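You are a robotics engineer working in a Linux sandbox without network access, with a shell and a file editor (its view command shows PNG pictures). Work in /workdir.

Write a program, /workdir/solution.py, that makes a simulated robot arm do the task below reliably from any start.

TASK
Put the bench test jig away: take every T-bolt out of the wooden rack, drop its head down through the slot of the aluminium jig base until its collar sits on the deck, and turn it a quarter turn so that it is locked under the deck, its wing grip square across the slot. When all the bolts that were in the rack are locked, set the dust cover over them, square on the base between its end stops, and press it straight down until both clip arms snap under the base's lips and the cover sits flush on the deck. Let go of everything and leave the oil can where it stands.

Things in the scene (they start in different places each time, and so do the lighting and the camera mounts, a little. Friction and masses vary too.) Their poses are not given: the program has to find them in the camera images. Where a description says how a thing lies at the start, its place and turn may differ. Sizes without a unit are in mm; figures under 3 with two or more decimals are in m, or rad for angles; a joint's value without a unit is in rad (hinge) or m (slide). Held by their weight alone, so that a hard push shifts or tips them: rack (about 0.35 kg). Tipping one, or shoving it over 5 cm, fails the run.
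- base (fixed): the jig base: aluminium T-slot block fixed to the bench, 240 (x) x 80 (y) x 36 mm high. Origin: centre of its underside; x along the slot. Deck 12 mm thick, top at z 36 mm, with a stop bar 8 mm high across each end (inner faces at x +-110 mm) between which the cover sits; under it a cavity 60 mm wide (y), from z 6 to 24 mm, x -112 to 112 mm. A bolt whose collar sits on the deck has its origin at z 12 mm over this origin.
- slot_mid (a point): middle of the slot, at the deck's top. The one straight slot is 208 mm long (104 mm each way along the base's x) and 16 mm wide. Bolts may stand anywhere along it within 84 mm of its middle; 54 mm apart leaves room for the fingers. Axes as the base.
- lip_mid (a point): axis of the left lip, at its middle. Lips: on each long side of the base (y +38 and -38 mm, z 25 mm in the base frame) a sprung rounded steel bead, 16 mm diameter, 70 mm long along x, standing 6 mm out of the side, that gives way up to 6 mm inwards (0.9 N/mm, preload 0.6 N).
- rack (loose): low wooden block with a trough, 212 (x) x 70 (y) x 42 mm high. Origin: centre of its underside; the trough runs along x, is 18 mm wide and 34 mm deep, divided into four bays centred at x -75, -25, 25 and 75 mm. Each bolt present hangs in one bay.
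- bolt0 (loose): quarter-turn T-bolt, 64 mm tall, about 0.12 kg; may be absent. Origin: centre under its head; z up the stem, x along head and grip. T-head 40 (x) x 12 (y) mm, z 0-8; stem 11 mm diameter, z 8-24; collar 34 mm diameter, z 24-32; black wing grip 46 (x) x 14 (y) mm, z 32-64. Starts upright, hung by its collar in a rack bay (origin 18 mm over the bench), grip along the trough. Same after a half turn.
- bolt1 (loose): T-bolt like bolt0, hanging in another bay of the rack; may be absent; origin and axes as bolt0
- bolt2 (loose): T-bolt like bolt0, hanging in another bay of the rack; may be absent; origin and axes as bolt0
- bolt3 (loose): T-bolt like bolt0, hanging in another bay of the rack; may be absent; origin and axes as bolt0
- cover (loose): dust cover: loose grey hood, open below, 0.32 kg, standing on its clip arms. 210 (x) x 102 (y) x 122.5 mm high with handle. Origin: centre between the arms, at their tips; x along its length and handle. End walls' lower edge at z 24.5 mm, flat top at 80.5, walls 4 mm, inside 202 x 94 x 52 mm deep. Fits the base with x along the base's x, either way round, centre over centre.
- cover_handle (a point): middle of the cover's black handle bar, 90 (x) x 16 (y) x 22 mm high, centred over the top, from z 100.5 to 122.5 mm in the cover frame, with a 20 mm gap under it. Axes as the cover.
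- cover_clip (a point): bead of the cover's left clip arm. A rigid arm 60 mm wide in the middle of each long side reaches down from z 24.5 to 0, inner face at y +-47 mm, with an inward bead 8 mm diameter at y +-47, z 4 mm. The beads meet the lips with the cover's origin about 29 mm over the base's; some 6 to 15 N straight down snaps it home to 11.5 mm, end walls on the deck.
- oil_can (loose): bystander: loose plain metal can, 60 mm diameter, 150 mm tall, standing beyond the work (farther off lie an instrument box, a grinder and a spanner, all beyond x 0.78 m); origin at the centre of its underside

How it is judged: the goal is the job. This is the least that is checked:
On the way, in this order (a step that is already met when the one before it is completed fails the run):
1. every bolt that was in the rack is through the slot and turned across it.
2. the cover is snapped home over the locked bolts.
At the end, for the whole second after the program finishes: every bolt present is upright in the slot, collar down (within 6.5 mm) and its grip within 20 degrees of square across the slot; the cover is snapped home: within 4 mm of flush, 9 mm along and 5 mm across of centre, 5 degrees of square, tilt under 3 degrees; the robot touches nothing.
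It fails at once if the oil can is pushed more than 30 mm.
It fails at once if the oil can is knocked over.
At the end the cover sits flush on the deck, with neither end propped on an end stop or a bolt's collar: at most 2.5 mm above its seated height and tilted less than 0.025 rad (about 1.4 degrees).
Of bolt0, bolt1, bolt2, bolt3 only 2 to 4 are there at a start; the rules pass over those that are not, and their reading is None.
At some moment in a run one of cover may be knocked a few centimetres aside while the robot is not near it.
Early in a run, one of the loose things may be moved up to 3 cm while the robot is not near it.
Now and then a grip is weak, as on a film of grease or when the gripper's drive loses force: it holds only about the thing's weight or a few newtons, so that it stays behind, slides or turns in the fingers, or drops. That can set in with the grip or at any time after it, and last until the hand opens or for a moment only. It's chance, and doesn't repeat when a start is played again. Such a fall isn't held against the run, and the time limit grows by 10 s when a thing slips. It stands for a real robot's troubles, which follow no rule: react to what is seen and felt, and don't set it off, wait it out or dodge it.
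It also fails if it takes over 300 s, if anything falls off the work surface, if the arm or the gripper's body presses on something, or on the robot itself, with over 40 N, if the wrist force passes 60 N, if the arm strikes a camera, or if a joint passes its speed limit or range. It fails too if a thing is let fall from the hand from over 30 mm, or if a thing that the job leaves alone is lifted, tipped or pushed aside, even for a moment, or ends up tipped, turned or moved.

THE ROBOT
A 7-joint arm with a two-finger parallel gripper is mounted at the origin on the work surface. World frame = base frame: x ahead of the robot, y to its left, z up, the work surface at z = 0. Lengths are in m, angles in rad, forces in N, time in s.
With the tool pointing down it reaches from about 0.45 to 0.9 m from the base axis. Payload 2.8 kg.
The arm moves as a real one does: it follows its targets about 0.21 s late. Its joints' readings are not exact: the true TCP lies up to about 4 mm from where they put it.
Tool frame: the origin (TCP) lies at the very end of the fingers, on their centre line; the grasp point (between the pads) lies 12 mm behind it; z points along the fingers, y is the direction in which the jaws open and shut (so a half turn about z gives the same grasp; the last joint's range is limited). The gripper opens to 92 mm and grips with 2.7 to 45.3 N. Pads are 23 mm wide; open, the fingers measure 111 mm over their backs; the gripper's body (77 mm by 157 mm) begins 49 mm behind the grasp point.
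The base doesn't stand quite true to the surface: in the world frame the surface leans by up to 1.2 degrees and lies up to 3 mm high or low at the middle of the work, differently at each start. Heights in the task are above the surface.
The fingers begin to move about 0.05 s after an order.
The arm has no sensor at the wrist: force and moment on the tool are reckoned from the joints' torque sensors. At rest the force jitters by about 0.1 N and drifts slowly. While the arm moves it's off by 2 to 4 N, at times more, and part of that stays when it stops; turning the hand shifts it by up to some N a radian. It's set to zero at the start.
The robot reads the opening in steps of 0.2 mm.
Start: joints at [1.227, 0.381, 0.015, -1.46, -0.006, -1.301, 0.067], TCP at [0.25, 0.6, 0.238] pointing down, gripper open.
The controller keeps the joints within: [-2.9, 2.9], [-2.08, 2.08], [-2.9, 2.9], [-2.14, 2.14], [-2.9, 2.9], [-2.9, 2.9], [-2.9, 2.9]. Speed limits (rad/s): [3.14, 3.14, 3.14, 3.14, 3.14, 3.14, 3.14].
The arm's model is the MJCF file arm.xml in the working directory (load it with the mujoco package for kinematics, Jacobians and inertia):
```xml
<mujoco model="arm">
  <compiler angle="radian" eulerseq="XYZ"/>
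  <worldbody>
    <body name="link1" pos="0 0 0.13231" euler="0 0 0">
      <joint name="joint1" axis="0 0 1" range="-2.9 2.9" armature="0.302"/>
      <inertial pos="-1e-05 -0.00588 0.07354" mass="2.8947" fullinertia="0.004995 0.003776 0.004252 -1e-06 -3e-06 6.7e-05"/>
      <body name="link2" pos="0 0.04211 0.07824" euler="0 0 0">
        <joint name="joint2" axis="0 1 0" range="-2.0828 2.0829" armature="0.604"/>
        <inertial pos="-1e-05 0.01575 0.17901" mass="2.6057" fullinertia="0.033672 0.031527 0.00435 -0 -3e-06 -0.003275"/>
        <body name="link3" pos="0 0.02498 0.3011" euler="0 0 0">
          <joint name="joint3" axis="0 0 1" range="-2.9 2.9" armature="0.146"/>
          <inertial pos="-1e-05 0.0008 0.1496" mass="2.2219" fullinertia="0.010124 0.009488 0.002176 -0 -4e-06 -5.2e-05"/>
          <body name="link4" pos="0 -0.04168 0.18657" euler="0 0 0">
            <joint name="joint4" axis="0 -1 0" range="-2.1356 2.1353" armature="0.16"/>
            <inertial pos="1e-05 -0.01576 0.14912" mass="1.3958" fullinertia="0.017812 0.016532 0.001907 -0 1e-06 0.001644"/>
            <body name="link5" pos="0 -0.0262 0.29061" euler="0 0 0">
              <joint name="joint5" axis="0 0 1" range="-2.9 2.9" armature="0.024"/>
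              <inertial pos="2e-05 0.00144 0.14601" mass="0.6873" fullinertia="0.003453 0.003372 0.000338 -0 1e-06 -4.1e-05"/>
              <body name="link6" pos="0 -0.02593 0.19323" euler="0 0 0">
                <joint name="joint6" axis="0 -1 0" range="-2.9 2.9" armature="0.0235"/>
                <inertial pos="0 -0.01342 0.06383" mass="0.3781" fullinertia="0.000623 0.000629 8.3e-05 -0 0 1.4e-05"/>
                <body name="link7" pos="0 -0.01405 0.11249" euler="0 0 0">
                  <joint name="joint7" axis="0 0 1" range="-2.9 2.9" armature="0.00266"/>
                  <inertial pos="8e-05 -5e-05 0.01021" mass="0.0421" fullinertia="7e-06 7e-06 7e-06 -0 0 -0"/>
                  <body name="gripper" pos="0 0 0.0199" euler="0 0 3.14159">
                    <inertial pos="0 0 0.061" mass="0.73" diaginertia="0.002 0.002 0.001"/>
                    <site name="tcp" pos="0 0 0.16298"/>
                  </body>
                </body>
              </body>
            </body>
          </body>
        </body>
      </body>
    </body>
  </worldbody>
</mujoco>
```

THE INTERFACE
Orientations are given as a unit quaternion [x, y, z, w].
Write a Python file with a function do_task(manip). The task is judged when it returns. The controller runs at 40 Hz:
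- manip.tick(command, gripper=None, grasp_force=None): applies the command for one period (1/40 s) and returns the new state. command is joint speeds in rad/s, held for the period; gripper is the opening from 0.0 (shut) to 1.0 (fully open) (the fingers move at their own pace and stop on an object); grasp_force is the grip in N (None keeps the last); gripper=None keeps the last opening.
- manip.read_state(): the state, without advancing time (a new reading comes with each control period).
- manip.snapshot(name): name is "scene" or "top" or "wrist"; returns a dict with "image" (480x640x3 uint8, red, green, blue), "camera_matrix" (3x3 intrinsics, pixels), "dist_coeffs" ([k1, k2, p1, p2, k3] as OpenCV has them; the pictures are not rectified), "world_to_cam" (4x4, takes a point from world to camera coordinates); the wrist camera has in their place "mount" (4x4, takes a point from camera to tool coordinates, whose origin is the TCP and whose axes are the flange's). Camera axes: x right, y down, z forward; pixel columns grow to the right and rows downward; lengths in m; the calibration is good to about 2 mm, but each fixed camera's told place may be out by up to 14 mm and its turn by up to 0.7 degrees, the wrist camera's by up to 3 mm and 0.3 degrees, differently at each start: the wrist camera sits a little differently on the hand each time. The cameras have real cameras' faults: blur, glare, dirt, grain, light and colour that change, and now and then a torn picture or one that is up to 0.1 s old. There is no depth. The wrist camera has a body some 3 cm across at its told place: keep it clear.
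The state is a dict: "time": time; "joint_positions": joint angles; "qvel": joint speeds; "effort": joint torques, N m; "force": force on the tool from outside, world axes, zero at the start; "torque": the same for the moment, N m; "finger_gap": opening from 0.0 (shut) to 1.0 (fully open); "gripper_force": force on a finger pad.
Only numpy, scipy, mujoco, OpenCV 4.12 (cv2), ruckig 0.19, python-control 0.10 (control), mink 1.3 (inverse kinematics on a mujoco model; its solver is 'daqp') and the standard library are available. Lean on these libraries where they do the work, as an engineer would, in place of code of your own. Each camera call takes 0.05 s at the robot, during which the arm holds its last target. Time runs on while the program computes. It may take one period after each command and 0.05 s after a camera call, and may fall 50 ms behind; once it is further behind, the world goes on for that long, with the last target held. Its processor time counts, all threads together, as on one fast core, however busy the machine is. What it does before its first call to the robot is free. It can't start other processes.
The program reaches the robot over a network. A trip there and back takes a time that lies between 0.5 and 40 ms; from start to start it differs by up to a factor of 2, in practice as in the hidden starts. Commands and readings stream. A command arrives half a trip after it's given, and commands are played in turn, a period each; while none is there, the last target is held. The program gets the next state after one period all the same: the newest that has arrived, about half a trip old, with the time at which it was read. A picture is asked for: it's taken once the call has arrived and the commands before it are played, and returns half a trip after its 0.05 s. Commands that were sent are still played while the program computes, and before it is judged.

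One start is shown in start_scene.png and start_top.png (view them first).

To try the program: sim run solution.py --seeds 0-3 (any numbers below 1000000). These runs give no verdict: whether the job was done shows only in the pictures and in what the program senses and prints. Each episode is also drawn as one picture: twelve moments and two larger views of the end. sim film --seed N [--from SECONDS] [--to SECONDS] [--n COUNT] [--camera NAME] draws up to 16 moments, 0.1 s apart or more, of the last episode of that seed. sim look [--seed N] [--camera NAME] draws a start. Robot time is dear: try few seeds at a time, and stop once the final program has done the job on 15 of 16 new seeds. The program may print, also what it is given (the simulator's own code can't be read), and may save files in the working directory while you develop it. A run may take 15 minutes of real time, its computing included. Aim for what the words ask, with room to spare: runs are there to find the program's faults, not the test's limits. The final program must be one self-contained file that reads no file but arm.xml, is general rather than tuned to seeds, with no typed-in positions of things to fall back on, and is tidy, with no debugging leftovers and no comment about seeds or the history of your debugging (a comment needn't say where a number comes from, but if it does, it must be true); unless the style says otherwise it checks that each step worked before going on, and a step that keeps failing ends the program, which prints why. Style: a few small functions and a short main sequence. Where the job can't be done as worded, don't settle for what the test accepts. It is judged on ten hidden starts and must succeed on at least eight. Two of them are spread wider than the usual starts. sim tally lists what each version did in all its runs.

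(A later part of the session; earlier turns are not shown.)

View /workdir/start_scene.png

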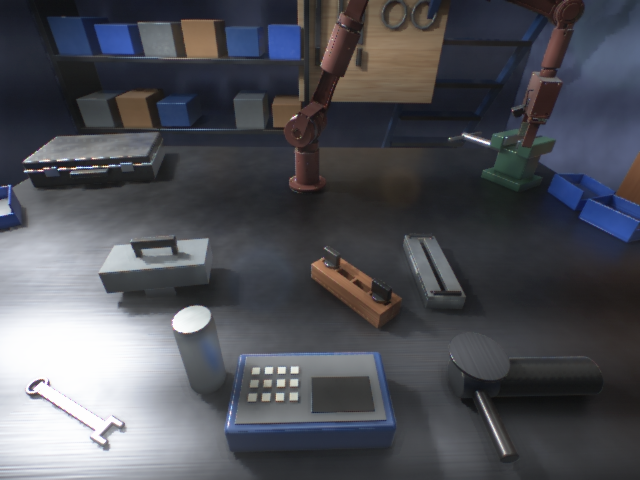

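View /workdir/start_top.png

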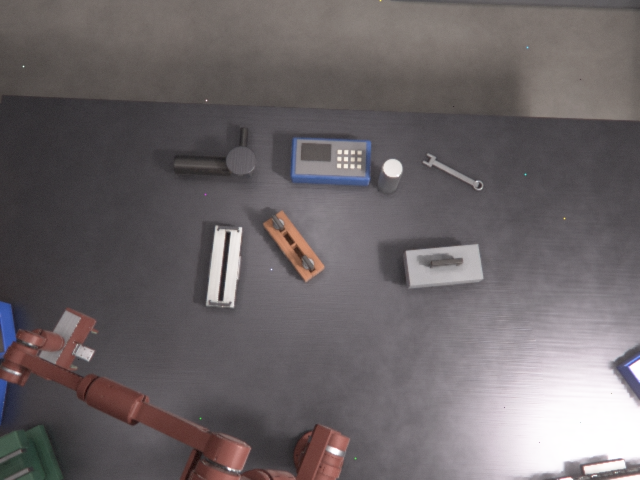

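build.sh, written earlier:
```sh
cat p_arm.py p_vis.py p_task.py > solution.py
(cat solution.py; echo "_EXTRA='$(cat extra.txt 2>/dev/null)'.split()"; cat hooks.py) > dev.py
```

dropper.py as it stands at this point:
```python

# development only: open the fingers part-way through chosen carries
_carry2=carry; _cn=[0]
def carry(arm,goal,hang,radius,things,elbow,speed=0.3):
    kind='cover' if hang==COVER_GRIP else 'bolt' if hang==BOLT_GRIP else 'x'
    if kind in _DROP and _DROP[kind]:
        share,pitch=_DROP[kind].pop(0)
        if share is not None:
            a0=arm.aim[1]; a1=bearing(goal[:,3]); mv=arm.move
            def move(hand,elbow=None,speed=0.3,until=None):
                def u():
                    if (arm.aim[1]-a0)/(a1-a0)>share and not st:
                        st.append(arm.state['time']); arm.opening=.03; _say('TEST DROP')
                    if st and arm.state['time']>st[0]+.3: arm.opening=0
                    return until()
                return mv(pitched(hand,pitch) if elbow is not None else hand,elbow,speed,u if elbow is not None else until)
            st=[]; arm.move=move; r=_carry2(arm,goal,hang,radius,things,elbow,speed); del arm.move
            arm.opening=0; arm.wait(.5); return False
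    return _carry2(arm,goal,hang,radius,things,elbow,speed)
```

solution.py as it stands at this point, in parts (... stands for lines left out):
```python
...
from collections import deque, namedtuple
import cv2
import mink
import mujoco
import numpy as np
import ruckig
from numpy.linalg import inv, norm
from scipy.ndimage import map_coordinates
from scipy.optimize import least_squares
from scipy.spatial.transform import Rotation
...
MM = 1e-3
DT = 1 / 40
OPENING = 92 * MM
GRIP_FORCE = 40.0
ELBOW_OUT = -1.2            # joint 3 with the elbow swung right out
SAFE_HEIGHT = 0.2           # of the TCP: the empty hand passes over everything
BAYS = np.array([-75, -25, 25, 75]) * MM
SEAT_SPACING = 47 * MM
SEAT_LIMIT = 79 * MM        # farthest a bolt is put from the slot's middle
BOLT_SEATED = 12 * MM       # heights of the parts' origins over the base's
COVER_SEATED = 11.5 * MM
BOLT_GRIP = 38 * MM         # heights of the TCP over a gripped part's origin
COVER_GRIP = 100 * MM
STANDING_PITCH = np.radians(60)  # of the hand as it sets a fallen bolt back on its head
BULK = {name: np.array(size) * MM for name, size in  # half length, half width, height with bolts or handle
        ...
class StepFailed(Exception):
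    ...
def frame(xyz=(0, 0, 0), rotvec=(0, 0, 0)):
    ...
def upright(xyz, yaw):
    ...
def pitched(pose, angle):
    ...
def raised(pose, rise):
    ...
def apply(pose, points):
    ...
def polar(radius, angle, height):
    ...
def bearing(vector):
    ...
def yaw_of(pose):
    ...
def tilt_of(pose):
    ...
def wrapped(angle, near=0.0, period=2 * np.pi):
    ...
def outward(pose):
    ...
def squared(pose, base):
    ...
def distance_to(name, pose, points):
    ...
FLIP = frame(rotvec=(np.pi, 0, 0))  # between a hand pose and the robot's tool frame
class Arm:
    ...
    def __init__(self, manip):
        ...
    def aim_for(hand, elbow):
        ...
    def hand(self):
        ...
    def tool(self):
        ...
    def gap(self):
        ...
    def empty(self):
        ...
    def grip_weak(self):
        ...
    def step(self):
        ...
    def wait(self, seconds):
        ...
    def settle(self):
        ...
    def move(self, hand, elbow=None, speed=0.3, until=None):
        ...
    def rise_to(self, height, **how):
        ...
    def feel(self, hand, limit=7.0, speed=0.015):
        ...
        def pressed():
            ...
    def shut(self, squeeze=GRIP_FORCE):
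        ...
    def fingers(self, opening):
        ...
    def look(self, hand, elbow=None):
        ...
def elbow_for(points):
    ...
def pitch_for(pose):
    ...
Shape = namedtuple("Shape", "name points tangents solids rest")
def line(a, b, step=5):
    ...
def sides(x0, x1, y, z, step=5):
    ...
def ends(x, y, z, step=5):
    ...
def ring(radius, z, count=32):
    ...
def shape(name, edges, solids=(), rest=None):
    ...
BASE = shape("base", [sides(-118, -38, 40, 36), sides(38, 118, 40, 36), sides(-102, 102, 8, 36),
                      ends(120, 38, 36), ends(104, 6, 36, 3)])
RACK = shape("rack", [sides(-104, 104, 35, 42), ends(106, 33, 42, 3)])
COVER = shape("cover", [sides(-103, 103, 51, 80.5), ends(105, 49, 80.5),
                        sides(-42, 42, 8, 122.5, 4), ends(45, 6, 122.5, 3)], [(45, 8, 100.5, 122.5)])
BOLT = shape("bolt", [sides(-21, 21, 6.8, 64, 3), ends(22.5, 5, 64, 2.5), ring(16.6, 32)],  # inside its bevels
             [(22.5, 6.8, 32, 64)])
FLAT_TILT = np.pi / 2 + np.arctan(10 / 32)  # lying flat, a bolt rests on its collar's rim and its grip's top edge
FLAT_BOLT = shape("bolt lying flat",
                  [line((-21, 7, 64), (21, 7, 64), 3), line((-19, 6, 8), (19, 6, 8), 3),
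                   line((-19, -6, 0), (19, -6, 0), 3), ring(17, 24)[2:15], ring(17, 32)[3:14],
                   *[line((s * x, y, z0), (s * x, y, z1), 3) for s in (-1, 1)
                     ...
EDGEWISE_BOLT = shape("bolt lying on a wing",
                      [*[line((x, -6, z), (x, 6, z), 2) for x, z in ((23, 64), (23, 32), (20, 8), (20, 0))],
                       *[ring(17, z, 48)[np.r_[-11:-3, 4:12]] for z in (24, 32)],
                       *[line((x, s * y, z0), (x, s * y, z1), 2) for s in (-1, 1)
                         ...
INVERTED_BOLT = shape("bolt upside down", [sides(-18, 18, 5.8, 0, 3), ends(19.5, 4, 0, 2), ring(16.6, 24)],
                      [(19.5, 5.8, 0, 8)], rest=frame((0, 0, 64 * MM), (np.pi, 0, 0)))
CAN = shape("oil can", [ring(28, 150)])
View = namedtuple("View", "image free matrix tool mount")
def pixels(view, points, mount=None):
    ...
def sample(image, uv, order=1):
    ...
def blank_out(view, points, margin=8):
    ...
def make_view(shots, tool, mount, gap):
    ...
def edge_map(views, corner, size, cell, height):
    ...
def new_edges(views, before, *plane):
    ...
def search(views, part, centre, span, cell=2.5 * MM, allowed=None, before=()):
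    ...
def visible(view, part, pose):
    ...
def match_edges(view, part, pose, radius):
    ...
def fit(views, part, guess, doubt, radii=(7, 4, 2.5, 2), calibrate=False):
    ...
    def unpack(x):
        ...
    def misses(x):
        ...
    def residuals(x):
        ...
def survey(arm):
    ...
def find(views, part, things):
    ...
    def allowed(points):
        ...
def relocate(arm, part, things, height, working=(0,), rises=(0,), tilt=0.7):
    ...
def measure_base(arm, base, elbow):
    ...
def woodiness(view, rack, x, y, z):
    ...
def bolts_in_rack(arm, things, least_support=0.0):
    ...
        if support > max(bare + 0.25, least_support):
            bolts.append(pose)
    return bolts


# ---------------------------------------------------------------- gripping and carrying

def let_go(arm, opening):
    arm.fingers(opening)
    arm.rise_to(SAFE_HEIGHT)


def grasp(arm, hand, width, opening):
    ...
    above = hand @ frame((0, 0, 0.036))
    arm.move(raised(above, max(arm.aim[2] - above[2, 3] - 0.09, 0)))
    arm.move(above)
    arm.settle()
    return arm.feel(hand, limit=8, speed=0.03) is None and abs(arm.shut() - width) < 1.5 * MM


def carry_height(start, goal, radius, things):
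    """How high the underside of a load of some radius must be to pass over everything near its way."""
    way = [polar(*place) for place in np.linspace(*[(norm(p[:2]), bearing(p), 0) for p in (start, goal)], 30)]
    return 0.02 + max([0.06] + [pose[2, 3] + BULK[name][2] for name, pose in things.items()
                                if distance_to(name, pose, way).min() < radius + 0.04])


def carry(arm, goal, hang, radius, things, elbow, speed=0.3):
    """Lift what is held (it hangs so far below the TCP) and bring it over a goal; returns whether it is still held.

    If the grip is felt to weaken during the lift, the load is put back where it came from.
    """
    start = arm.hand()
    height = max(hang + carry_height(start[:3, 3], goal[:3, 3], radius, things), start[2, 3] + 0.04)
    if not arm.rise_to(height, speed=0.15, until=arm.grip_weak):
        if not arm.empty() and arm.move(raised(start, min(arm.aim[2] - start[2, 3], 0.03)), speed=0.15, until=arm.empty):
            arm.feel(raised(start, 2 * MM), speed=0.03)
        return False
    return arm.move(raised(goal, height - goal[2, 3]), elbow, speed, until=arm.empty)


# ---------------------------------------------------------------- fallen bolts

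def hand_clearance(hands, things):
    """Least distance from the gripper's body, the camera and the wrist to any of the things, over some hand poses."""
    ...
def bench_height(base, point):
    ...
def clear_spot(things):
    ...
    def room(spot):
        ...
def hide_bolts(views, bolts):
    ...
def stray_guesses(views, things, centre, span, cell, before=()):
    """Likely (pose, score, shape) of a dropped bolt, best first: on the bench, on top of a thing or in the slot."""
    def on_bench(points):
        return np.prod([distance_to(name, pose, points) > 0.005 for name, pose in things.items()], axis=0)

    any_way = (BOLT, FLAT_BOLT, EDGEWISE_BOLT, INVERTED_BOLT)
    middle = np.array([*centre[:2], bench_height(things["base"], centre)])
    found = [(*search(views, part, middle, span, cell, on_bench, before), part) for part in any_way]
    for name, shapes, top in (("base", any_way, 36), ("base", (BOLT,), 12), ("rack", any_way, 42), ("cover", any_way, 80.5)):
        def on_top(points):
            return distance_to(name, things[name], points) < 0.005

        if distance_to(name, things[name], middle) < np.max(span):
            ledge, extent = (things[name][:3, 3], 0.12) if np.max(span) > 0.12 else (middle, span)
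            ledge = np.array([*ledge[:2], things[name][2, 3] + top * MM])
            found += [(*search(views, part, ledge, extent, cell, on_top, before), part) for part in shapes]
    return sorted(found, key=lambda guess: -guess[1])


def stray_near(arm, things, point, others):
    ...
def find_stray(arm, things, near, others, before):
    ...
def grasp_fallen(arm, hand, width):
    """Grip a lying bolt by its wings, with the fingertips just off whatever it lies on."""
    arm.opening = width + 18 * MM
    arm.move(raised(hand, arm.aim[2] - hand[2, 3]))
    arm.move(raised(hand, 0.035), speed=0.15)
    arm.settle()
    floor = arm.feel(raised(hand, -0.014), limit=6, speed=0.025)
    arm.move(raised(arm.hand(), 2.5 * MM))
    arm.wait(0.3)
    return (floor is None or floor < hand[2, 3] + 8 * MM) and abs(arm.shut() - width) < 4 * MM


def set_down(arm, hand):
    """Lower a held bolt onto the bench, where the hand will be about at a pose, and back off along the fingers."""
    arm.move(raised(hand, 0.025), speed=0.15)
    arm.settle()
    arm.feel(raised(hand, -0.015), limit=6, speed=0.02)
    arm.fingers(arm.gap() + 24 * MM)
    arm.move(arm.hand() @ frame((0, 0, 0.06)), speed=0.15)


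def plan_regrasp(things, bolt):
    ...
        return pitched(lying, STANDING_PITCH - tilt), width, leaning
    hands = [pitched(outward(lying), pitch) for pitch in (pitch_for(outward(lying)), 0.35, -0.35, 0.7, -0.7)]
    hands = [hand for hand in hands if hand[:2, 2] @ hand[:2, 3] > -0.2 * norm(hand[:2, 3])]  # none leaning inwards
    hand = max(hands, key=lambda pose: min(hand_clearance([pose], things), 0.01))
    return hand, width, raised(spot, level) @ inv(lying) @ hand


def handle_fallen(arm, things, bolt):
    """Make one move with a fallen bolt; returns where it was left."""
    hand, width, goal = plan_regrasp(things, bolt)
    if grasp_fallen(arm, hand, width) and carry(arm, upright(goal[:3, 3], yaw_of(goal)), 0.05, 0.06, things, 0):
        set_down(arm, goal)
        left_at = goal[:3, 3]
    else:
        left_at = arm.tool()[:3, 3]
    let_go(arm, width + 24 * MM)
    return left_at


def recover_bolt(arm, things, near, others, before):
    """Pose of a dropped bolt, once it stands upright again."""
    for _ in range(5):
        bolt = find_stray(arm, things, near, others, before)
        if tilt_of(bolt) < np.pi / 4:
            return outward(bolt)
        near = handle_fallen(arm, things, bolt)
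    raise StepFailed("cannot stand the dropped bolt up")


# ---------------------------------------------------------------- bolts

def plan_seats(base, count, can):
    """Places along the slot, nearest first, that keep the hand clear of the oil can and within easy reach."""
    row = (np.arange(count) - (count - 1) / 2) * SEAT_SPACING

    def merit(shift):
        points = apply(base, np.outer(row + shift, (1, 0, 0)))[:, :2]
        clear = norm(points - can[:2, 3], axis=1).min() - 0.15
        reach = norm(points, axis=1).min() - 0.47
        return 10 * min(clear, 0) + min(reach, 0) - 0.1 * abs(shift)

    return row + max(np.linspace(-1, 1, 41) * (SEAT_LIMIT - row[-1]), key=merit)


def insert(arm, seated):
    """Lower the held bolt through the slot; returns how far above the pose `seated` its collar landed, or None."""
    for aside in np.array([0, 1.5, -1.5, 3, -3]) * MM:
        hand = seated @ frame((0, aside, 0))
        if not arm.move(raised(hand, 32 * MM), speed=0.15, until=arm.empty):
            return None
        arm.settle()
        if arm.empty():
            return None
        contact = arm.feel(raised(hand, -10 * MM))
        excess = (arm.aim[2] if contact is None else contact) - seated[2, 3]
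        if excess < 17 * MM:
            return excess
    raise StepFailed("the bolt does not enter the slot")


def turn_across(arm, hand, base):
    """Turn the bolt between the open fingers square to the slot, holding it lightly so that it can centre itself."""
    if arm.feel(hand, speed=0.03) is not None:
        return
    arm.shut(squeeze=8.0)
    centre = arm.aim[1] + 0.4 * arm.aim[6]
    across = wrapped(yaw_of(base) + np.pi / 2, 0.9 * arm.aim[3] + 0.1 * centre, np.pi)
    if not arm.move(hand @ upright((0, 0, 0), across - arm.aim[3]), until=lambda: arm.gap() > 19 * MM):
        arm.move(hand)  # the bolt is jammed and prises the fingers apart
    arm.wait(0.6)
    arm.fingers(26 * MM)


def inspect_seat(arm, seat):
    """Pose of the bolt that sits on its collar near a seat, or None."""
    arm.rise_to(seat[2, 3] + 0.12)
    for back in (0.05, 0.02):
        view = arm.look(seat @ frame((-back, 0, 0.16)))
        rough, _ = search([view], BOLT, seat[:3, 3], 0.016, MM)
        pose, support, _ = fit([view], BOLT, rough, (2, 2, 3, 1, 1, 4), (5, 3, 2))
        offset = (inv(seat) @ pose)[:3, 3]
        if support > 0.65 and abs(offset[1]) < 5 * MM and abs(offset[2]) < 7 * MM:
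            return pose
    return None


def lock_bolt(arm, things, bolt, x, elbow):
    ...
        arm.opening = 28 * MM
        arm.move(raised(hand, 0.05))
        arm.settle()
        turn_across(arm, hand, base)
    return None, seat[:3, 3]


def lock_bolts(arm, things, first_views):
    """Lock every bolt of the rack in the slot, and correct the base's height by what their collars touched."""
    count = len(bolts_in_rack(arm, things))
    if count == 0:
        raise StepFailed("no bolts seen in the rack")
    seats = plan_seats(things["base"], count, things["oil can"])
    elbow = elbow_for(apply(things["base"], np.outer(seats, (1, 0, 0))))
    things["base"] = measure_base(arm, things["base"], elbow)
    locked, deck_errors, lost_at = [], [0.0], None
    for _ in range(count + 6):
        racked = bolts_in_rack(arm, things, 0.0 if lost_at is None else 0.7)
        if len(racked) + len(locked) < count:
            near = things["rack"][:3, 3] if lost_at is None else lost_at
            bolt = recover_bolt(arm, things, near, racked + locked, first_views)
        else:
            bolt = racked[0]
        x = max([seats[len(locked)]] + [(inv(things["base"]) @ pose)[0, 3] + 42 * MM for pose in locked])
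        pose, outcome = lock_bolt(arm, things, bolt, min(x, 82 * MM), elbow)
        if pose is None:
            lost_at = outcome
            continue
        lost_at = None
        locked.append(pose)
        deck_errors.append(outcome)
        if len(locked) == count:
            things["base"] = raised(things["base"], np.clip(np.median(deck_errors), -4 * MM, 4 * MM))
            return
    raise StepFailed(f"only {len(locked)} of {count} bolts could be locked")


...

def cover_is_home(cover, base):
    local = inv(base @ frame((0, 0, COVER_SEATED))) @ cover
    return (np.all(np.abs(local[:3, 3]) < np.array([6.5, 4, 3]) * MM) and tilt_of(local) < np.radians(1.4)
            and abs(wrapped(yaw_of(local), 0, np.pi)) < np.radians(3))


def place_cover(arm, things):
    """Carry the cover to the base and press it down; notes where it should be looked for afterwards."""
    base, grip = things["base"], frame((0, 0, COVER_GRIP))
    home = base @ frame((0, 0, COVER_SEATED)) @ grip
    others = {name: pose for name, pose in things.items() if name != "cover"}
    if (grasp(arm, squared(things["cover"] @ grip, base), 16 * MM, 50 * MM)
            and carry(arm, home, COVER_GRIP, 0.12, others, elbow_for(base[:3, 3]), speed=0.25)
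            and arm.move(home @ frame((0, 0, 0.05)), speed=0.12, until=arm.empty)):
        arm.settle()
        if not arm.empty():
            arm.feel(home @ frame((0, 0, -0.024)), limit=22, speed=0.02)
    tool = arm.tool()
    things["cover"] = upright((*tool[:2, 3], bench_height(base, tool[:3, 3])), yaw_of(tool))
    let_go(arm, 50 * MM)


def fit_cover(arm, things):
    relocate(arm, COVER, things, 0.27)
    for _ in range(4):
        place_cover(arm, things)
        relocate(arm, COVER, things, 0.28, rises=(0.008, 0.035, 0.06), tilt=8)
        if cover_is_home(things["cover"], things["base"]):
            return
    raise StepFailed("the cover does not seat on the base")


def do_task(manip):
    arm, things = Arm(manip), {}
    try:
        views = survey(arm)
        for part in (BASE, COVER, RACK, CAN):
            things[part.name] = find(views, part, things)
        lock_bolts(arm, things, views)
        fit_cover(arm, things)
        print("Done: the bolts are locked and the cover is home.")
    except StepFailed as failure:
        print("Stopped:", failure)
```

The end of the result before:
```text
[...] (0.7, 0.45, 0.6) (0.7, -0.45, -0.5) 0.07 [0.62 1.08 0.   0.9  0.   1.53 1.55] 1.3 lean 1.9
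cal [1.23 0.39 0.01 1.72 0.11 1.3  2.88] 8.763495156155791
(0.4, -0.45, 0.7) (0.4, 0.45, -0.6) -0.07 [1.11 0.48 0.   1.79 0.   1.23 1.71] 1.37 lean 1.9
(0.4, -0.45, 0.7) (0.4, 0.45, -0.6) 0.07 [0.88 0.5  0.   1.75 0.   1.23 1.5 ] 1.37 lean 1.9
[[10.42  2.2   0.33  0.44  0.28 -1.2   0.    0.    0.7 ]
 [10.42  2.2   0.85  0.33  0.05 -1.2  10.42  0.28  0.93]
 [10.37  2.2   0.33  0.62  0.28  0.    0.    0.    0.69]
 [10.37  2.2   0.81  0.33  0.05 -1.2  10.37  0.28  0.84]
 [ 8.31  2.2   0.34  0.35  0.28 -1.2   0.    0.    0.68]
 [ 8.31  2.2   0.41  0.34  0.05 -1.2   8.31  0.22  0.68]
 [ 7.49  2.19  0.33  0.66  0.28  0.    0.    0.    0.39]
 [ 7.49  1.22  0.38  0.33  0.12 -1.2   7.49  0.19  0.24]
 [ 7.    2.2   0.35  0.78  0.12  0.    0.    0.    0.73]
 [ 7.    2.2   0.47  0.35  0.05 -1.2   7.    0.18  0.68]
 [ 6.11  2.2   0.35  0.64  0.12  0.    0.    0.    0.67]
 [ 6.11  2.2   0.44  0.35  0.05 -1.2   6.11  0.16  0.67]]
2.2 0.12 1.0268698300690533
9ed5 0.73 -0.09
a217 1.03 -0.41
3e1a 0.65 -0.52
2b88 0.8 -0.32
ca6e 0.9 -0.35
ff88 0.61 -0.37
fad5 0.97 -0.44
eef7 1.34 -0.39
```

```bash
cd /workdir; python - <<'E'
def sub(s,a,b):
    assert a in s,a
    return s.replace(a,b)
def between(s,a,b,new):
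    i=s.index(a); j=s.index(b,i); return s[:i]+new+s[j:]
s=open('p_arm.py').read()
s=sub(s,'''go on."""
''','''go on."""


class Mishap(Exception):
    """A grip missed, slipped or did not do its work; the step is worth another try."""
''')
open('p_arm.py','w').write(s)
s=open('p_task.py').read()
s=between(s,"def let_go","def carry_height",'''def let_go(arm):
    if arm.opening == 0:
        arm.fingers(max(arm.gap(), 14 * MM) + 22 * MM)
    arm.rise_to(SAFE_HEIGHT)


def back_off(arm, what, mishap):
    """Report a mishap and withdraw; returns the point where it happened."""
    print(f"{what}: {mishap}; looking again.")
    point = arm.tool()[:3, 3]
    let_go(arm)
    return point


def grasp(arm, hand, width, opening):
    """Come down along the fingers and shut them on something of a known width."""
    arm.opening = opening
    above = hand @ frame((0, 0, 0.036))
    arm.move(raised(above, max(arm.aim[2] - above[2, 3] - 0.09, 0)))
    arm.move(above)
    arm.settle()
    if arm.feel(hand, limit=8, speed=0.03) is not None or abs(arm.shut() - width) > 1.5 * MM:
        raise Mishap("the grip missed")


def move_holding(arm, hand, elbow=None, speed=0.15):
    if not arm.move(hand, elbow, speed, until=arm.empty):
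        raise Mishap("it slipped out of the fingers")


''')
s=between(s,"def carry(arm","\n\n# -------",'''def carry(arm, goal, hang, radius, things, elbow, speed=0.3):
    """Lift what is held, which hangs so far below the TCP, and bring it over a goal.

    If the grip is felt to weaken during the lift, the load is put back where it came from.
    """
    start = arm.hand()
    height = max(hang + carry_height(start[:3, 3], goal[:3, 3], radius, things), start[2, 3] + 0.04)
    if not arm.rise_to(height, speed=0.15, until=arm.grip_weak):
        move_holding(arm, raised(start, min(arm.aim[2] - start[2, 3], 0.03)))
        arm.feel(raised(start, 2 * MM), speed=0.03)
        raise Mishap("the grip weakened, so it was put back")
    move_holding(arm, raised(goal, height - goal[2, 3]), elbow, speed)
''')
s=sub(s,'''    return (floor is None or floor < hand[2, 3] + 8 * MM) and abs(arm.shut() - width) < 4 * MM
''','''    if (floor is not None and floor > hand[2, 3] + 8 * MM) or abs(arm.shut() - width) > 4 * MM:
        raise Mishap("the grip missed")
''')
s=sub(s,"    arm.move(raised(hand, 0.025), speed=0.15)\n","    move_holding(arm, raised(hand, 0.025))\n")
s=between(s,"def handle_fallen","\n\n# -------",'''def recover_bolt(arm, things, near, others, before):
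    """Pose of a dropped bolt, once it stands upright again."""
    for _ in range(6):
        bolt = find_stray(arm, things, near, others, before)
        if tilt_of(bolt) < np.pi / 4:
            return outward(bolt)
        hand, width, goal = plan_regrasp(things, bolt)
        try:
            grasp_fallen(arm, hand, width)
            carry(arm, upright(goal[:3, 3], yaw_of(goal)), 0.05, 0.06, things, 0)
            set_down(arm, goal)
            near = goal[:3, 3]
        except Mishap as mishap:
            near = back_off(arm, "Fallen bolt", mishap)
    raise StepFailed("cannot stand the dropped bolt up")
''')
s=between(s,"def insert(","def turn_across",'''def insert(arm, seated):
    """Lower the held bolt through the slot; returns how far above the hand pose `seated` its collar landed."""
    for aside in np.array([0, 1.5, -1.5, 3, -3]) * MM:
        hand = seated @ frame((0, aside, 0))
        move_holding(arm, raised(hand, 32 * MM))
        arm.settle()
        arm.feel(raised(hand, -10 * MM))
        excess = arm.aim[2] - seated[2, 3]
        if arm.empty():
            raise Mishap("it slipped out of the fingers")
        if excess < 17 * MM:  # a head that lands on the deck stops 24 mm early
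            return excess
    raise StepFailed("the bolt does not enter the slot")


''')
s=between(s,"def inspect_seat","def lock_bolts",'''def seat_bolt(arm, things, bolt, seat, elbow):
    """Take an upright bolt to its seat and turn it; returns the error that touch showed in the deck's height."""
    base, grip = things["base"], frame((0, 0, BOLT_GRIP))
    pitch = max(pitch_for(bolt), pitch_for(seat))
    seated = pitched(seat @ grip, pitch)
    grasp(arm, pitched(squared(bolt @ grip, base), pitch), 14 * MM, 36 * MM)
    carry(arm, seated, BOLT_GRIP, 0.03, things, elbow)
    excess = insert(arm, seated)
    arm.fingers(24 * MM)
    turn_across(arm, raised(seat @ grip, 1.5 * MM), base)
    return excess


def turn_from_slot(bolt, base):
    return abs(wrapped(yaw_of(inv(base) @ bolt), 0, np.pi))


def is_seated(bolt, base):
    x, y, z = (inv(base) @ bolt)[:3, 3]
    return abs(x) < 100 * MM and abs(y) < 5 * MM and abs(z - BOLT_SEATED) < 7 * MM


def inspect_seat(arm, seat, base):
    """Pose of the bolt that sits on its collar near a seat."""
    arm.rise_to(seat[2, 3] + 0.12)
    for back in (0.05, 0.02):
        view = arm.look(seat @ frame((-back, 0, 0.16)))
        rough, _ = search([view], BOLT, seat[:3, 3], 0.016, MM)
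        pose, support, _ = fit([view], BOLT, rough, (2, 2, 3, 1, 1, 4), (5, 3, 2))
        if support > 0.65 and is_seated(pose, base):
            return pose
    raise Mishap("it is not seen in its seat")


def confirm_locked(arm, seat, base):
    """Pose of the bolt in a seat, once it is seen square across the slot; it is turned further if it is not."""
    for _ in range(3):
        pose = inspect_seat(arm, seat, base)
        if turn_from_slot(pose, base) > np.radians(80):
            return pose
        hand = outward(squared(pose @ frame((0, 0, BOLT_GRIP)), base))
        hand = raised(hand, seat[2, 3] - pose[2, 3] + 1.5 * MM)
        arm.opening = 28 * MM
        arm.move(raised(hand, 0.05))
        arm.settle()
        turn_across(arm, hand, base)
    raise StepFailed("a bolt does not turn across the slot")


''')
s=between(s,'''    things["base"] = measure_base''',"\n\n# -------",'''    base = things["base"] = measure_base(arm, things["base"], elbow)
    locked, deck_errors, lost_at = [], [0.0], None
    for _ in range(count + 6):
        racked = bolts_in_rack(arm, things, 0.0 if lost_at is None else 0.7)
        if len(racked) + len(locked) < count:
            near = things["rack"][:3, 3] if lost_at is None else lost_at
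            bolt = recover_bolt(arm, things, near, racked + locked, first_views)
        else:
            bolt = racked[0]
        x = max([seats[len(locked)]] + [(inv(base) @ pose)[0, 3] + 42 * MM for pose in locked])
        seat = base @ frame((min(x, SEAT_LIMIT), 0, BOLT_SEATED))
        try:
            if not (is_seated(bolt, base) and turn_from_slot(bolt, base) > 0.15):  # never pull on a caught head
                deck_errors.append(seat_bolt(arm, things, bolt, seat, elbow))
            locked.append(confirm_locked(arm, seat, base))
            lost_at = None
        except Mishap as mishap:
            lost_at = back_off(arm, f"Bolt {len(locked) + 1}", mishap)
        if len(locked) == count:
            things["base"] = raised(base, np.clip(np.median(deck_errors), -4 * MM, 4 * MM))
            return count
    raise StepFailed(f"only {len(locked)} of {count} bolts could be locked")
''')
s=sub(s,'''"""Lock every bolt of the rack in the slot, and correct the base's height by what their collars touched."""''','''"""Lock the rack's bolts in the slot and correct the base's height by their touch; returns their number."""''')
s=s[:s.index("def place_cover")]+'''def place_cover(arm, things):
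    """Carry the cover to the base and press it down until it stops."""
    base, grip = things["base"], frame((0, 0, COVER_GRIP))
    home = base @ frame((0, 0, COVER_SEATED)) @ grip
    others = {name: pose for name, pose in things.items() if name != "cover"}
    grasp(arm, squared(things["cover"] @ grip, base), 16 * MM, 50 * MM)
    carry(arm, home, COVER_GRIP, 0.12, others, elbow_for(base[:3, 3]), speed=0.25)
    move_holding(arm, home @ frame((0, 0, 0.05)))
    arm.settle()
    arm.feel(home @ frame((0, 0, -0.024)), limit=22, speed=0.02)  # far enough even if the fingers slide
    let_go(arm)


def fit_cover(arm, things):
    """Put the cover on until it is seen to sit flush."""
    base = things["base"]
    relocate(arm, COVER, things, 0.27)
    for _ in range(5):
        try:
            place_cover(arm, things)
            left_at = base[:3, 3]
        except Mishap as mishap:
            left_at = back_off(arm, "Cover", mishap)
        things["cover"] = upright((*left_at[:2], bench_height(base, left_at)), arm.aim[3])
        relocate(arm, COVER, things, 0.28, rises=(0.008, 0.035, 0.06), tilt=8)
        if cover_is_home(things["cover"], base):
            return
    raise StepFailed("the cover does not seat on the base")


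def do_task(manip):
    arm, things = Arm(manip), {}
    try:
        views = survey(arm)
        for part in (BASE, COVER, RACK, CAN):
            things[part.name] = find(views, part, things)
        count = lock_bolts(arm, things, views)
        fit_cover(arm, things)
        print(f"Done: {count} bolts are locked and the cover is home.")
    except StepFailed as failure:
        print("Stopped:", failure)
'''
s=sub(s,'''    for name, shapes, top in (("base", any_way, 36), ("base", (BOLT,), 12), ("rack", any_way, 42), ("cover", any_way, 80.5)):''','''    for name, shapes, top in (("base", any_way, 36), ("base", (BOLT,), 12),
                              ("rack", any_way, 42), ("cover", any_way, 80.5)):''')
open('p_task.py','w').write(s)
E
echo stray_near seat_bolt confirm_locked back_off > extra.txt; sh build.sh; awk 'length>120{print FILENAME": "FNR}' solution.py; python -m pyflakes solution.py; wc -l solution.py; cat p_vis.py p_task.py | sed -n 1,420p
sed -i "s/arm.opening=0; arm.wait(.5); return False/return r/; s/st=\[\]; arm.move=move; r=_carry2(arm,goal,hang,radius,things,elbow,speed); del arm.move/st=[]; arm.move=move\n            try: r=_carry2(arm,goal,hang,radius,things,elbow,speed)\n            finally: del arm.move/" dropper.py; cat dropper.py
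```

```text
917 solution.py


# ---------------------------------------------------------------- shapes

Shape = namedtuple("Shape", "name points tangents solids rest")


def line(a, b, step=5):
    a, b = np.array(a, float), np.array(b, float)
    count = max(2, round(norm(b - a) / step))
    points = a + np.outer((np.arange(count) + 0.5) / count, b - a)
    return np.hstack([points, np.tile((b - a) / norm(b - a), (count, 1))])


def sides(x0, x1, y, z, step=5):
    return np.vstack([line((x0, s * y, z), (x1, s * y, z), step) for s in (-1, 1)])


def ends(x, y, z, step=5):
    return np.vstack([line((s * x, -y, z), (s * x, y, z), step) for s in (-1, 1)])


def ring(radius, z, count=32):
    a = np.arange(count) * 2 * np.pi / count
    return np.c_[radius * np.cos(a), radius * np.sin(a), z + 0 * a, -np.sin(a), np.cos(a), 0 * a]


def shape(name, edges, solids=(), rest=None):
    """Edge samples (point, tangent) and the boxes that hide them (half length, half width, bottom, top), in mm.

    A part that does not stand upright has `rest`, its pose over the spot where it lies.
    """
    edges = np.vstack(edges)
    boxes = [np.array([(-x, -y, z0), (x, y, z1)]) * MM for x, y, z0, z1 in solids]
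    return Shape(name, edges[:, :3] * MM, edges[:, 3:], boxes, rest)


BASE = shape("base", [sides(-118, -38, 40, 36), sides(38, 118, 40, 36), sides(-102, 102, 8, 36),
                      ends(120, 38, 36), ends(104, 6, 36, 3)])
RACK = shape("rack", [sides(-104, 104, 35, 42), ends(106, 33, 42, 3)])
COVER = shape("cover", [sides(-103, 103, 51, 80.5), ends(105, 49, 80.5),
                        sides(-42, 42, 8, 122.5, 4), ends(45, 6, 122.5, 3)], [(45, 8, 100.5, 122.5)])
BOLT = shape("bolt", [sides(-21, 21, 6.8, 64, 3), ends(22.5, 5, 64, 2.5), ring(16.6, 32)],  # inside its bevels
             [(22.5, 6.8, 32, 64)])
FLAT_TILT = np.pi / 2 + np.arctan(10 / 32)  # lying flat, a bolt rests on its collar's rim and its grip's top edge
FLAT_BOLT = shape("bolt lying flat",
                  [line((-21, 7, 64), (21, 7, 64), 3), line((-19, 6, 8), (19, 6, 8), 3),
                   line((-19, -6, 0), (19, -6, 0), 3), ring(17, 24)[2:15], ring(17, 32)[3:14],
                   *[line((s * x, y, z0), (s * x, y, z1), 3) for s in (-1, 1)
                     for x, y, z0, z1 in ((23, 7, 33, 63), (20, 6, 0, 8), (5.5, 0, 11, 23))]],
                  rest=frame((0, 30 * MM, 26 * MM), (FLAT_TILT, 0, 0)))
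EDGEWISE_BOLT = shape("bolt lying on a wing",
                      [*[line((x, -6, z), (x, 6, z), 2) for x, z in ((23, 64), (23, 32), (20, 8), (20, 0))],
                       *[ring(17, z, 48)[np.r_[-11:-3, 4:12]] for z in (24, 32)],
                       *[line((x, s * y, z0), (x, s * y, z1), 2) for s in (-1, 1)
                         for x, y, z0, z1 in ((23, 7, 33, 63), (20, 6, 0, 8), (0, 5.5, 10, 22), (0, 17, 24, 32))]],
                      rest=frame((32 * MM, 0, 23 * MM), (0, -np.pi / 2, 0)))
INVERTED_BOLT = shape("bolt upside down", [sides(-18, 18, 5.8, 0, 3), ends(19.5, 4, 0, 2), ring(16.6, 24)],
                      [(19.5, 5.8, 0, 8)], rest=frame((0, 0, 64 * MM), (np.pi, 0, 0)))
CAN = shape("oil can", [ring(28, 150)])


# ---------------------------------------------------------------- vision

View = namedtuple("View", "image free matrix tool mount")


def pixels(view, points, mount=None):
    camera = view.tool @ (view.mount if mount is None else mount)
    rays = (points - camera[:3, 3]) @ camera[:3, :3] @ view.matrix.T
    return rays[..., :2] / rays[..., 2:]


def sample(image, uv, order=1):
    return map_coordinates(image, [uv[..., 1], uv[..., 0]], order=order)


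def blank_out(view, points, margin=8):
    """Mark the outline of some world points, with a margin in pixels, as hidden."""
    hull = cv2.convexHull(np.clip(pixels(view, points), -2000, 2000).astype(np.int32))
    cv2.fillConvexPoly(view.free, hull, 0)
    cv2.polylines(view.free, [hull], True, 0, 2 * margin)


def make_view(shots, tool, mount, gap):
    """A rectified median of several pictures, with the parts hidden by the gripper marked."""
    matrix = np.array(shots[0]["camera_matrix"])
    image = np.median([s["image"] for s in shots], axis=0).astype(np.float32)
    image = cv2.undistort(image, matrix, np.array(shots[0]["dist_coeffs"]))
    free = np.zeros(image.shape[:2], np.uint8)
    free[6:-6, 6:-6] = 1
    view = View(image, free, matrix, tool, mount)
    blank_out(view, apply(tool, [(x, y, -0.055) for x in (-0.06, 0.006) for y in (-0.09, 0.09)]))
    finger = np.array([(x, y, z) for x in (-12, 12) for y, z in ((0, 0), (6, 0), (0, -50), (20, -50))]) * MM
    for side in (-1, 1):
        blank_out(view, apply(tool, (finger + (0, gap / 2, 0)) * (1, side, 1)))
    return view


def edge_map(views, corner, size, cell, height):
    """Edge direction (as a doubled angle) and strength over a level plane, averaged over the views."""
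    total, count = 0, 0
    for view in views:
        to_camera = inv(view.tool @ view.mount)[:3]
        warp = view.matrix @ to_camera @ [[cell, 0, corner[0]], [0, cell, corner[1]], [0, 0, height], [0, 0, 1]]
        flags = cv2.INTER_LINEAR | cv2.WARP_INVERSE_MAP
        plan = cv2.warpPerspective(cv2.GaussianBlur(np.sqrt(view.image), (0, 0), 0.8), warp, size, flags=flags)
        seen = cv2.erode(cv2.warpPerspective(view.free, warp, size, flags=flags), np.ones((5, 5)))[..., None]
        gx, gy = (cv2.Sobel(plan, cv2.CV_32F, *d, scale=1 / 8) for d in ((1, 0), (0, 1)))
        xx, yy, xy = (cv2.GaussianBlur(m.mean(2), (0, 0), 0.7) for m in (gx * gx, gy * gy, gx * gy))
        total = total + seen * np.dstack([xx - yy, 2 * xy]) / (xx + yy + 0.06)[..., None]
        count = count + seen
    return (total / np.maximum(count, 1)).astype(np.float32)


def new_edges(views, before, *plane):
    """The edge map without the edges that earlier views show as well."""
    edges = edge_map(views, *plane)
    if before:
        old = cv2.dilate(norm(edge_map(before, *plane), axis=2), np.ones((2, 2)))
        edges *= np.clip(1.3 - 1.5 * old, 0, 1)[..., None]
    return edges


def search(views, part, centre, span, cell=2.5 * MM, allowed=None, before=()):
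    """The resting pose within centre +- span whose edges match best, and its score (1 is perfect)."""
    rest, sweep = (np.eye(4), np.pi) if part.rest is None else (part.rest, 2 * np.pi)
    points, tangents = apply(rest, part.points), part.tangents @ rest[:3, :3].T
    reach = int(norm(points[:, :2], axis=1).max() / cell) + 2
    half = (np.broadcast_to(span, 2) / cell).astype(int)
    corner, size = centre[:2] - (half + reach) * cell, tuple(2 * (half + reach) + 1)
    layer = np.rint(points[:, 2] / (10 * MM))
    layers = [(layer == k, new_edges(views, before, corner, size, cell, centre[2] + points[layer == k, 2].mean()))
              for k in set(layer)]
    grid = centre[:2] + (np.dstack(np.meshgrid(*map(np.arange, 2 * half + 1))) - half) * cell
    weight = (allowed(np.dstack([grid, np.full(grid.shape[:2], centre[2])])) if allowed else 1) / len(points)
    best, found = -1, None
    for yaw in np.arange(0, sweep, 1.5 / reach):
        cells = np.rint(apply(upright((0, 0, 0), yaw), points)[:, :2] / cell).astype(int) + reach
        doubled = 2 * (np.arctan2(tangents[:, 1], tangents[:, 0]) + yaw)
        score = 0
        for these, edges in layers:
            template = np.zeros((2 * reach + 1, 2 * reach + 1, 2), np.float32)
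            np.add.at(template, (cells[these, 1], cells[these, 0]), -np.c_[np.cos(doubled), np.sin(doubled)][these])
            score = score + weight * cv2.matchTemplate(edges, template, cv2.TM_CCORR)
        if score.max() > best:
            best, place = score.max(), grid.reshape(-1, 2)[score.argmax()]
            found = upright((*place, centre[2]), yaw)
    return outward(found) if part.rest is None else found @ rest, best


def visible(view, part, pose):
    """Which edge samples are in the picture and hidden neither by the part itself nor by the gripper."""
    eye = (inv(pose) @ view.tool @ view.mount)[:3, 3]
    shown = sample(view.free, pixels(view, apply(pose, part.points)), order=0) > 0
    for box in part.solids:
        cuts = (box[:, None] - part.points) / (eye - part.points + 1e-12)
        shown &= cuts.max(0).min(1) < np.maximum(cuts.min(0).max(1), 0) + 0.01
    return shown


def match_edges(view, part, pose, radius):
    """For each visible sample the strongest edge within some pixels across it: points, pixels, normals, weights."""
    shown = visible(view, part, pose)
    points = part.points[shown]
    uv = pixels(view, apply(pose, points))
    along = pixels(view, apply(pose, points + MM * part.tangents[shown])) - uv
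    along /= norm(along, axis=1, keepdims=True)
    normal = along[:, ::-1] * (1, -1)
    offsets = np.arange(-radius - 1, radius + 1.01, 0.25)
    strip = uv[:, None, None] + offsets[:, None, None] * normal[:, None, None] \
        + np.arange(-2, 3)[:, None] * along[:, None, None]
    profile = np.sqrt(np.stack([sample(view.image[..., c], strip).mean(2) for c in range(3)]))
    slope, offsets = norm(profile[..., 6:] - profile[..., :-6], axis=0), offsets[3:-3]
    peaks = (slope[:, 1:-1] >= slope[:, :-2]) & (slope[:, 1:-1] > slope[:, 2:])
    merit = peaks * slope[:, 1:-1] * np.exp(-0.5 * (offsets[1:-1] / radius) ** 2)
    weight = np.clip((merit.max(1, initial=0) - 0.3) / 0.7, 0, 1)
    return points, uv + offsets[1:-1][merit.argmax(1), None] * normal, normal, weight


def fit(views, part, guess, doubt, radii=(7, 4, 2.5, 2), calibrate=False):
    """Refine a pose on the pictures' edges; doubt is the guess's error along and about the part's axes (mm, degrees).

    Returns the pose, the share of the visible edges that support it, and the camera mount (refined if asked).
    """
    scale = np.r_[doubt, [2, 2, 2, 0.2, 0.2, 0.2]] * np.tile(np.repeat([MM, np.pi / 180], 3), 2)
    told = views[0].mount

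    def unpack(x):
        x = np.pad(x, (0, 12 - len(x))) * scale
        return guess @ frame(x[:3], x[3:6]), told @ frame(x[6:9], x[9:])

    def misses(x):
        pose, mount = unpack(x)
        return np.concatenate([((pixels(view, apply(pose, points), mount) - uv) * normal).sum(1)
                               for view, (points, uv, normal, _) in zip(views, matches)])

    def residuals(x):
        return np.r_[weights * np.arcsinh(misses(x) / soft) * soft, x]

    x = np.zeros(12 if calibrate else 6)
    for radius in radii:
        pose, mount = unpack(x)
        matches = [match_edges(view._replace(mount=mount), part, pose, radius) for view in views]
        weights, soft = np.concatenate([m[3] for m in matches]), radius / 4
        x = least_squares(residuals, x, max_nfev=8).x
    support = np.sum(weights * (np.abs(misses(x)) < 1.5)) / max(len(weights), 15)
    pose, mount = unpack(x)
    return pose, support, mount


# ---------------------------------------------------------------- finding things

def survey(arm):
    """Three high views that take in the whole work area."""
    angles = np.array([0.5, 0, -0.5]) * (1 if arm.aim[1] > 0 else -1)
    arm.rise_to(SAFE_HEIGHT)
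    return [arm.look(upright(polar(0.65, angle, 0.44), angle), 0) for angle in angles]


def find(views, part, things):
    """Rough pose of a part anywhere in the work area, away from the other things."""
    def allowed(points):
        return np.prod([distance_to(name, pose, points) > 0.01
                        for name, pose in things.items() if name != part.name], axis=0)

    middle, span = ((0.76, 0, 0), (0.1, 0.5)) if part is CAN else ((0.53, 0, 0), (0.25, 0.54))
    rough, _ = search(views, part, np.array(middle), span, allowed=allowed)
    pose, support, _ = fit(views, part, rough, (4, 4, 6, 0.7, 0.7, 2))
    if support < 0.3 and part is not CAN:
        raise StepFailed(f"cannot find the {part.name}")
    return pose


def relocate(arm, part, things, height, working=(0,), rises=(0,), tilt=0.7):
    """Measure a loose part from straight above, following it if it has been moved; returns the view of it.

    The arm takes the posture it needs for the `working` places along the part, so that its errors stay the same.
    """
    arm.rise_to(SAFE_HEIGHT)
    aside, floor = 0, things[part.name][2, 3]
    for attempt in range(5):
        known = outward(upright((*things[part.name][:2, 3], floor), yaw_of(things[part.name])))
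        view = arm.look(known @ frame((-0.012, aside, height)), elbow_for(apply(known, np.outer(working, (1, 0, 0)))))
        guesses = [search([view], part, known[:3, 3] + (0, 0, rise), 0.1)[0] for rise in rises]
        pose, support, _ = max((fit([view], part, guess, (5, 5, 5 + tilt, tilt, tilt, 2), (12, 7, 4, 2.5, 2))
                                for guess in guesses), key=lambda result: result[1])
        if support > (0.6 if tilt_of(pose) < np.radians(3) else 0.8):
            things[part.name] = pose
            shift = inv(known) @ pose
            if attempt > 1 or (norm(shift[:2, 3]) < 0.015 and abs(yaw_of(shift)) < 0.15):
                return view
        else:
            aside = 0.04 if aside <= 0 else -0.04  # out of the glare
            if support < 0.45 or attempt == 1:
                things[part.name] = find(survey(arm), part, things)
    raise StepFailed(f"cannot see the {part.name} clearly")


def measure_base(arm, base, elbow):
    """The base's exact pose. Turning the hand above it also shows how the camera really sits on the hand."""
    views = [arm.look(base @ upright((0, 0, height), turn), elbow)
             for turn, height in ((np.pi / 2, 0.21), (-np.pi / 2, 0.21), (0, 0.21), (0, 0.12))]
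    base, support, arm.mount = fit(views, BASE, base, (5, 5, 5, 0.7, 0.7, 1), (12, 8, 5, 3, 2), calibrate=True)
    if support < 0.5:
        raise StepFailed("cannot measure the base")
    return base


def woodiness(view, rack, x, y, z):
    """How orange the picture is on both sides of the trough, y and z mm out and up, near a place along the rack."""
    spots = apply(rack, [(x + dx * MM, side * y * MM, z * MM) for dx in range(-6, 7, 2) for side in (-1, 1)])
    red, blue = (sample(view.image[..., c], pixels(view, spots)) for c in (0, 2))
    return np.median((red - blue) / (red + blue + 1))


def bolts_in_rack(arm, things, least_support=0.0):
    """Poses of the bolts that hang in the rack, where their grey collars hide the wood beside the trough."""
    view = relocate(arm, RACK, things, 0.22, working=BAYS)
    rack, bolts = things["rack"], []
    for x in BAYS:
        pose, support, _ = fit([view], BOLT, rack @ frame((x, 0, 18 * MM)), (2, 1.5, 1, 0.5, 0.5, 3), (5, 3, 2))
        bare = woodiness(view, rack, x, 13, 50) / max(woodiness(view, rack, x, 27, 42), 0.02)
        if support > max(bare + 0.25, least_support):
            bolts.append(pose)
    return bolts


# ---------------------------------------------------------------- gripping and carrying

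def let_go(arm):
    if arm.opening == 0:
        arm.fingers(max(arm.gap(), 14 * MM) + 22 * MM)
    arm.rise_to(SAFE_HEIGHT)


def back_off(arm, what, mishap):
    """Report a mishap and withdraw; returns the point where it happened."""
    print(f"{what}: {mishap}; looking again.")
    point = arm.tool()[:3, 3]
    let_go(arm)
    return point


def grasp(arm, hand, width, opening):
    """Come down along the fingers and shut them on something of a known width."""
    arm.opening = opening
    above = hand @ frame((0, 0, 0.036))
    arm.move(raised(above, max(arm.aim[2] - above[2, 3] - 0.09, 0)))
    arm.move(above)
    arm.settle()
    if arm.feel(hand, limit=8, speed=0.03) is not None or abs(arm.shut() - width) > 1.5 * MM:
        raise Mishap("the grip missed")


def move_holding(arm, hand, elbow=None, speed=0.15):
    if not arm.move(hand, elbow, speed, until=arm.empty):
        raise Mishap("it slipped out of the fingers")


def carry_height(start, goal, radius, things):
    """How high the underside of a load of some radius must be to pass over everything near its way."""
    way = [polar(*place) for place in np.linspace(*[(norm(p[:2]), bearing(p), 0) for p in (start, goal)], 30)]
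    return 0.02 + max([0.06] + [pose[2, 3] + BULK[name][2] for name, pose in things.items()
                                if distance_to(name, pose, way).min() < radius + 0.04])


def carry(arm, goal, hang, radius, things, elbow, speed=0.3):
    """Lift what is held, which hangs so far below the TCP, and bring it over a goal.

    If the grip is felt to weaken during the lift, the load is put back where it came from.
    """
    start = arm.hand()
    height = max(hang + carry_height(start[:3, 3], goal[:3, 3], radius, things), start[2, 3] + 0.04)
    if not arm.rise_to(height, speed=0.15, until=arm.grip_weak):
        move_holding(arm, raised(start, min(arm.aim[2] - start[2, 3], 0.03)))
        arm.feel(raised(start, 2 * MM), speed=0.03)
        raise Mishap("the grip weakened, so it was put back")
    move_holding(arm, raised(goal, height - goal[2, 3]), elbow, speed)


# ---------------------------------------------------------------- fallen bolts

def hand_clearance(hands, things):
    """Least distance from the gripper's body, the camera and the wrist to any of the things, over some hand poses."""
    body = [(x, y, z) for x in (-39, 0, 39) for y in (-79, -40, 0, 40, 79) for z in (61, 110)]
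    outline = np.array(body + [(85, 0, 130), (40, 0, 200), (40, 0, 290), (-40, 0, 200), (-40, 0, 290)]) * MM
    return min(distance_to(name, pose, apply(hand, outline)).min() for hand in hands for name, pose in things.items())


def bench_height(base, point):
    return base[2, 3] - base[:2, 2] @ (point[:2] - base[:2, 3])


def clear_spot(things):
    """The place on the bench with most room to stand a bolt up; x is where the lying bolt's head should point."""
    spots = []
    for angle in np.linspace(-1.05, 1.05, 15):
        point = polar(0.55, angle, bench_height(things["base"], polar(0.55, angle, 0)))
        spots += [upright(point, angle + side * np.pi / 2) for side in (-1, 1)]

    def room(spot):
        standing = pitched(upright(spot[:3, 3] + (0, 0, 0.045), bearing(spot[:, 3])), STANDING_PITCH)
        return hand_clearance([spot, pitched(spot, STANDING_PITCH - FLAT_TILT), standing], things)

    return max(spots, key=room)


def hide_bolts(views, bolts):
    for view in views:
        for bolt in bolts:
            blank_out(view, apply(bolt, BOLT.points), margin=2)


def stray_guesses(views, things, centre, span, cell, before=()):
    """Likely (pose, score, shape) of a dropped bolt, best first: on the bench, on top of a thing or in the slot."""
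    def on_bench(points):
        return np.prod([distance_to(name, pose, points) > 0.005 for name, pose in things.items()], axis=0)

    any_way = (BOLT, FLAT_BOLT, EDGEWISE_BOLT, INVERTED_BOLT)
    middle = np.array([*centre[:2], bench_height(things["base"], centre)])
    found = [(*search(views, part, middle, span, cell, on_bench, before), part) for part in any_way]
    for name, shapes, top in (("base", any_way, 36), ("base", (BOLT,), 12),
                              ("rack", any_way, 42), ("cover", any_way, 80.5)):
        def on_top(points):
            return distance_to(name, things[name], points) < 0.005

        if distance_to(name, things[name], middle) < np.max(span):
            ledge, extent = (things[name][:3, 3], 0.12) if np.max(span) > 0.12 else (middle, span)
            ledge = np.array([*ledge[:2], things[name][2, 3] + top * MM])
            found += [(*search(views, part, ledge, extent, cell, on_top, before), part) for part in shapes]
    return sorted(found, key=lambda guess: -guess[1])


def stray_near(arm, things, point, others):
    """Pose of a stray bolt within a few centimetres of a point, or None; `others` are the bolts accounted for."""
    arm.rise_to(SAFE_HEIGHT)
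    over = upright((*point[:2], SAFE_HEIGHT), bearing(point))
    views = [arm.look(over @ frame((-0.03, y, 0)), elbow_for(point)) for y in (-0.025, 0.025)]
    hide_bolts(views, others)
    fits = [fit(views, part, rough, (3, 3, 4, 5, 5, 5), (10, 6, 4, 2.5))
            for rough, score, part in stray_guesses(views, things, point, 0.06, 1.5 * MM)[:4] if score > 0.25]
    pose, support, _ = max(fits, key=lambda result: result[1], default=(None, 0, None))
    return pose if support > 0.65 else None


def find_stray(arm, things, near, others, before):
    """Pose of a bolt that was dropped or left near a point; if it has rolled off, the whole bench is searched."""
    bolt = stray_near(arm, things, near, others)
    if bolt is not None:
        return bolt
    views = survey(arm)
    things["cover"] = find(views, COVER, things)
    hide_bolts(views, others)
    visited = []
    for rough, _, _ in stray_guesses(views, things, np.array([0.55, 0, 0]), (0.3, 0.62), 2.5 * MM, before):
        point = apply(rough, (0, 0, 0.032))
        if len(visited) < 4 and all(norm((point - other)[:2]) > 0.03 for other in visited):
            visited.append(point)
            bolt = stray_near(arm, things, point, others)

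# development only: open the fingers part-way through chosen carries
_carry2=carry; _cn=[0]
def carry(arm,goal,hang,radius,things,elbow,speed=0.3):
    kind='cover' if hang==COVER_GRIP else 'bolt' if hang==BOLT_GRIP else 'x'
    if kind in _DROP and _DROP[kind]:
        share,pitch=_DROP[kind].pop(0)
        if share is not None:
            a0=arm.aim[1]; a1=bearing(goal[:,3]); mv=arm.move
            def move(hand,elbow=None,speed=0.3,until=None):
                def u():
                    if (arm.aim[1]-a0)/(a1-a0)>share and not st:
                        st.append(arm.state['time']); arm.opening=.03; _say('TEST DROP')
                    if st and arm.state['time']>st[0]+.3: arm.opening=0
                    return until()
                return mv(pitched(hand,pitch) if elbow is not None else hand,elbow,speed,u if elbow is not None else until)
            st=[]; arm.move=move
            try: r=_carry2(arm,goal,hang,radius,things,elbow,speed)
            finally: del arm.move
            return r
    return _carry2(arm,goal,hang,radius,things,elbow,speed)
```

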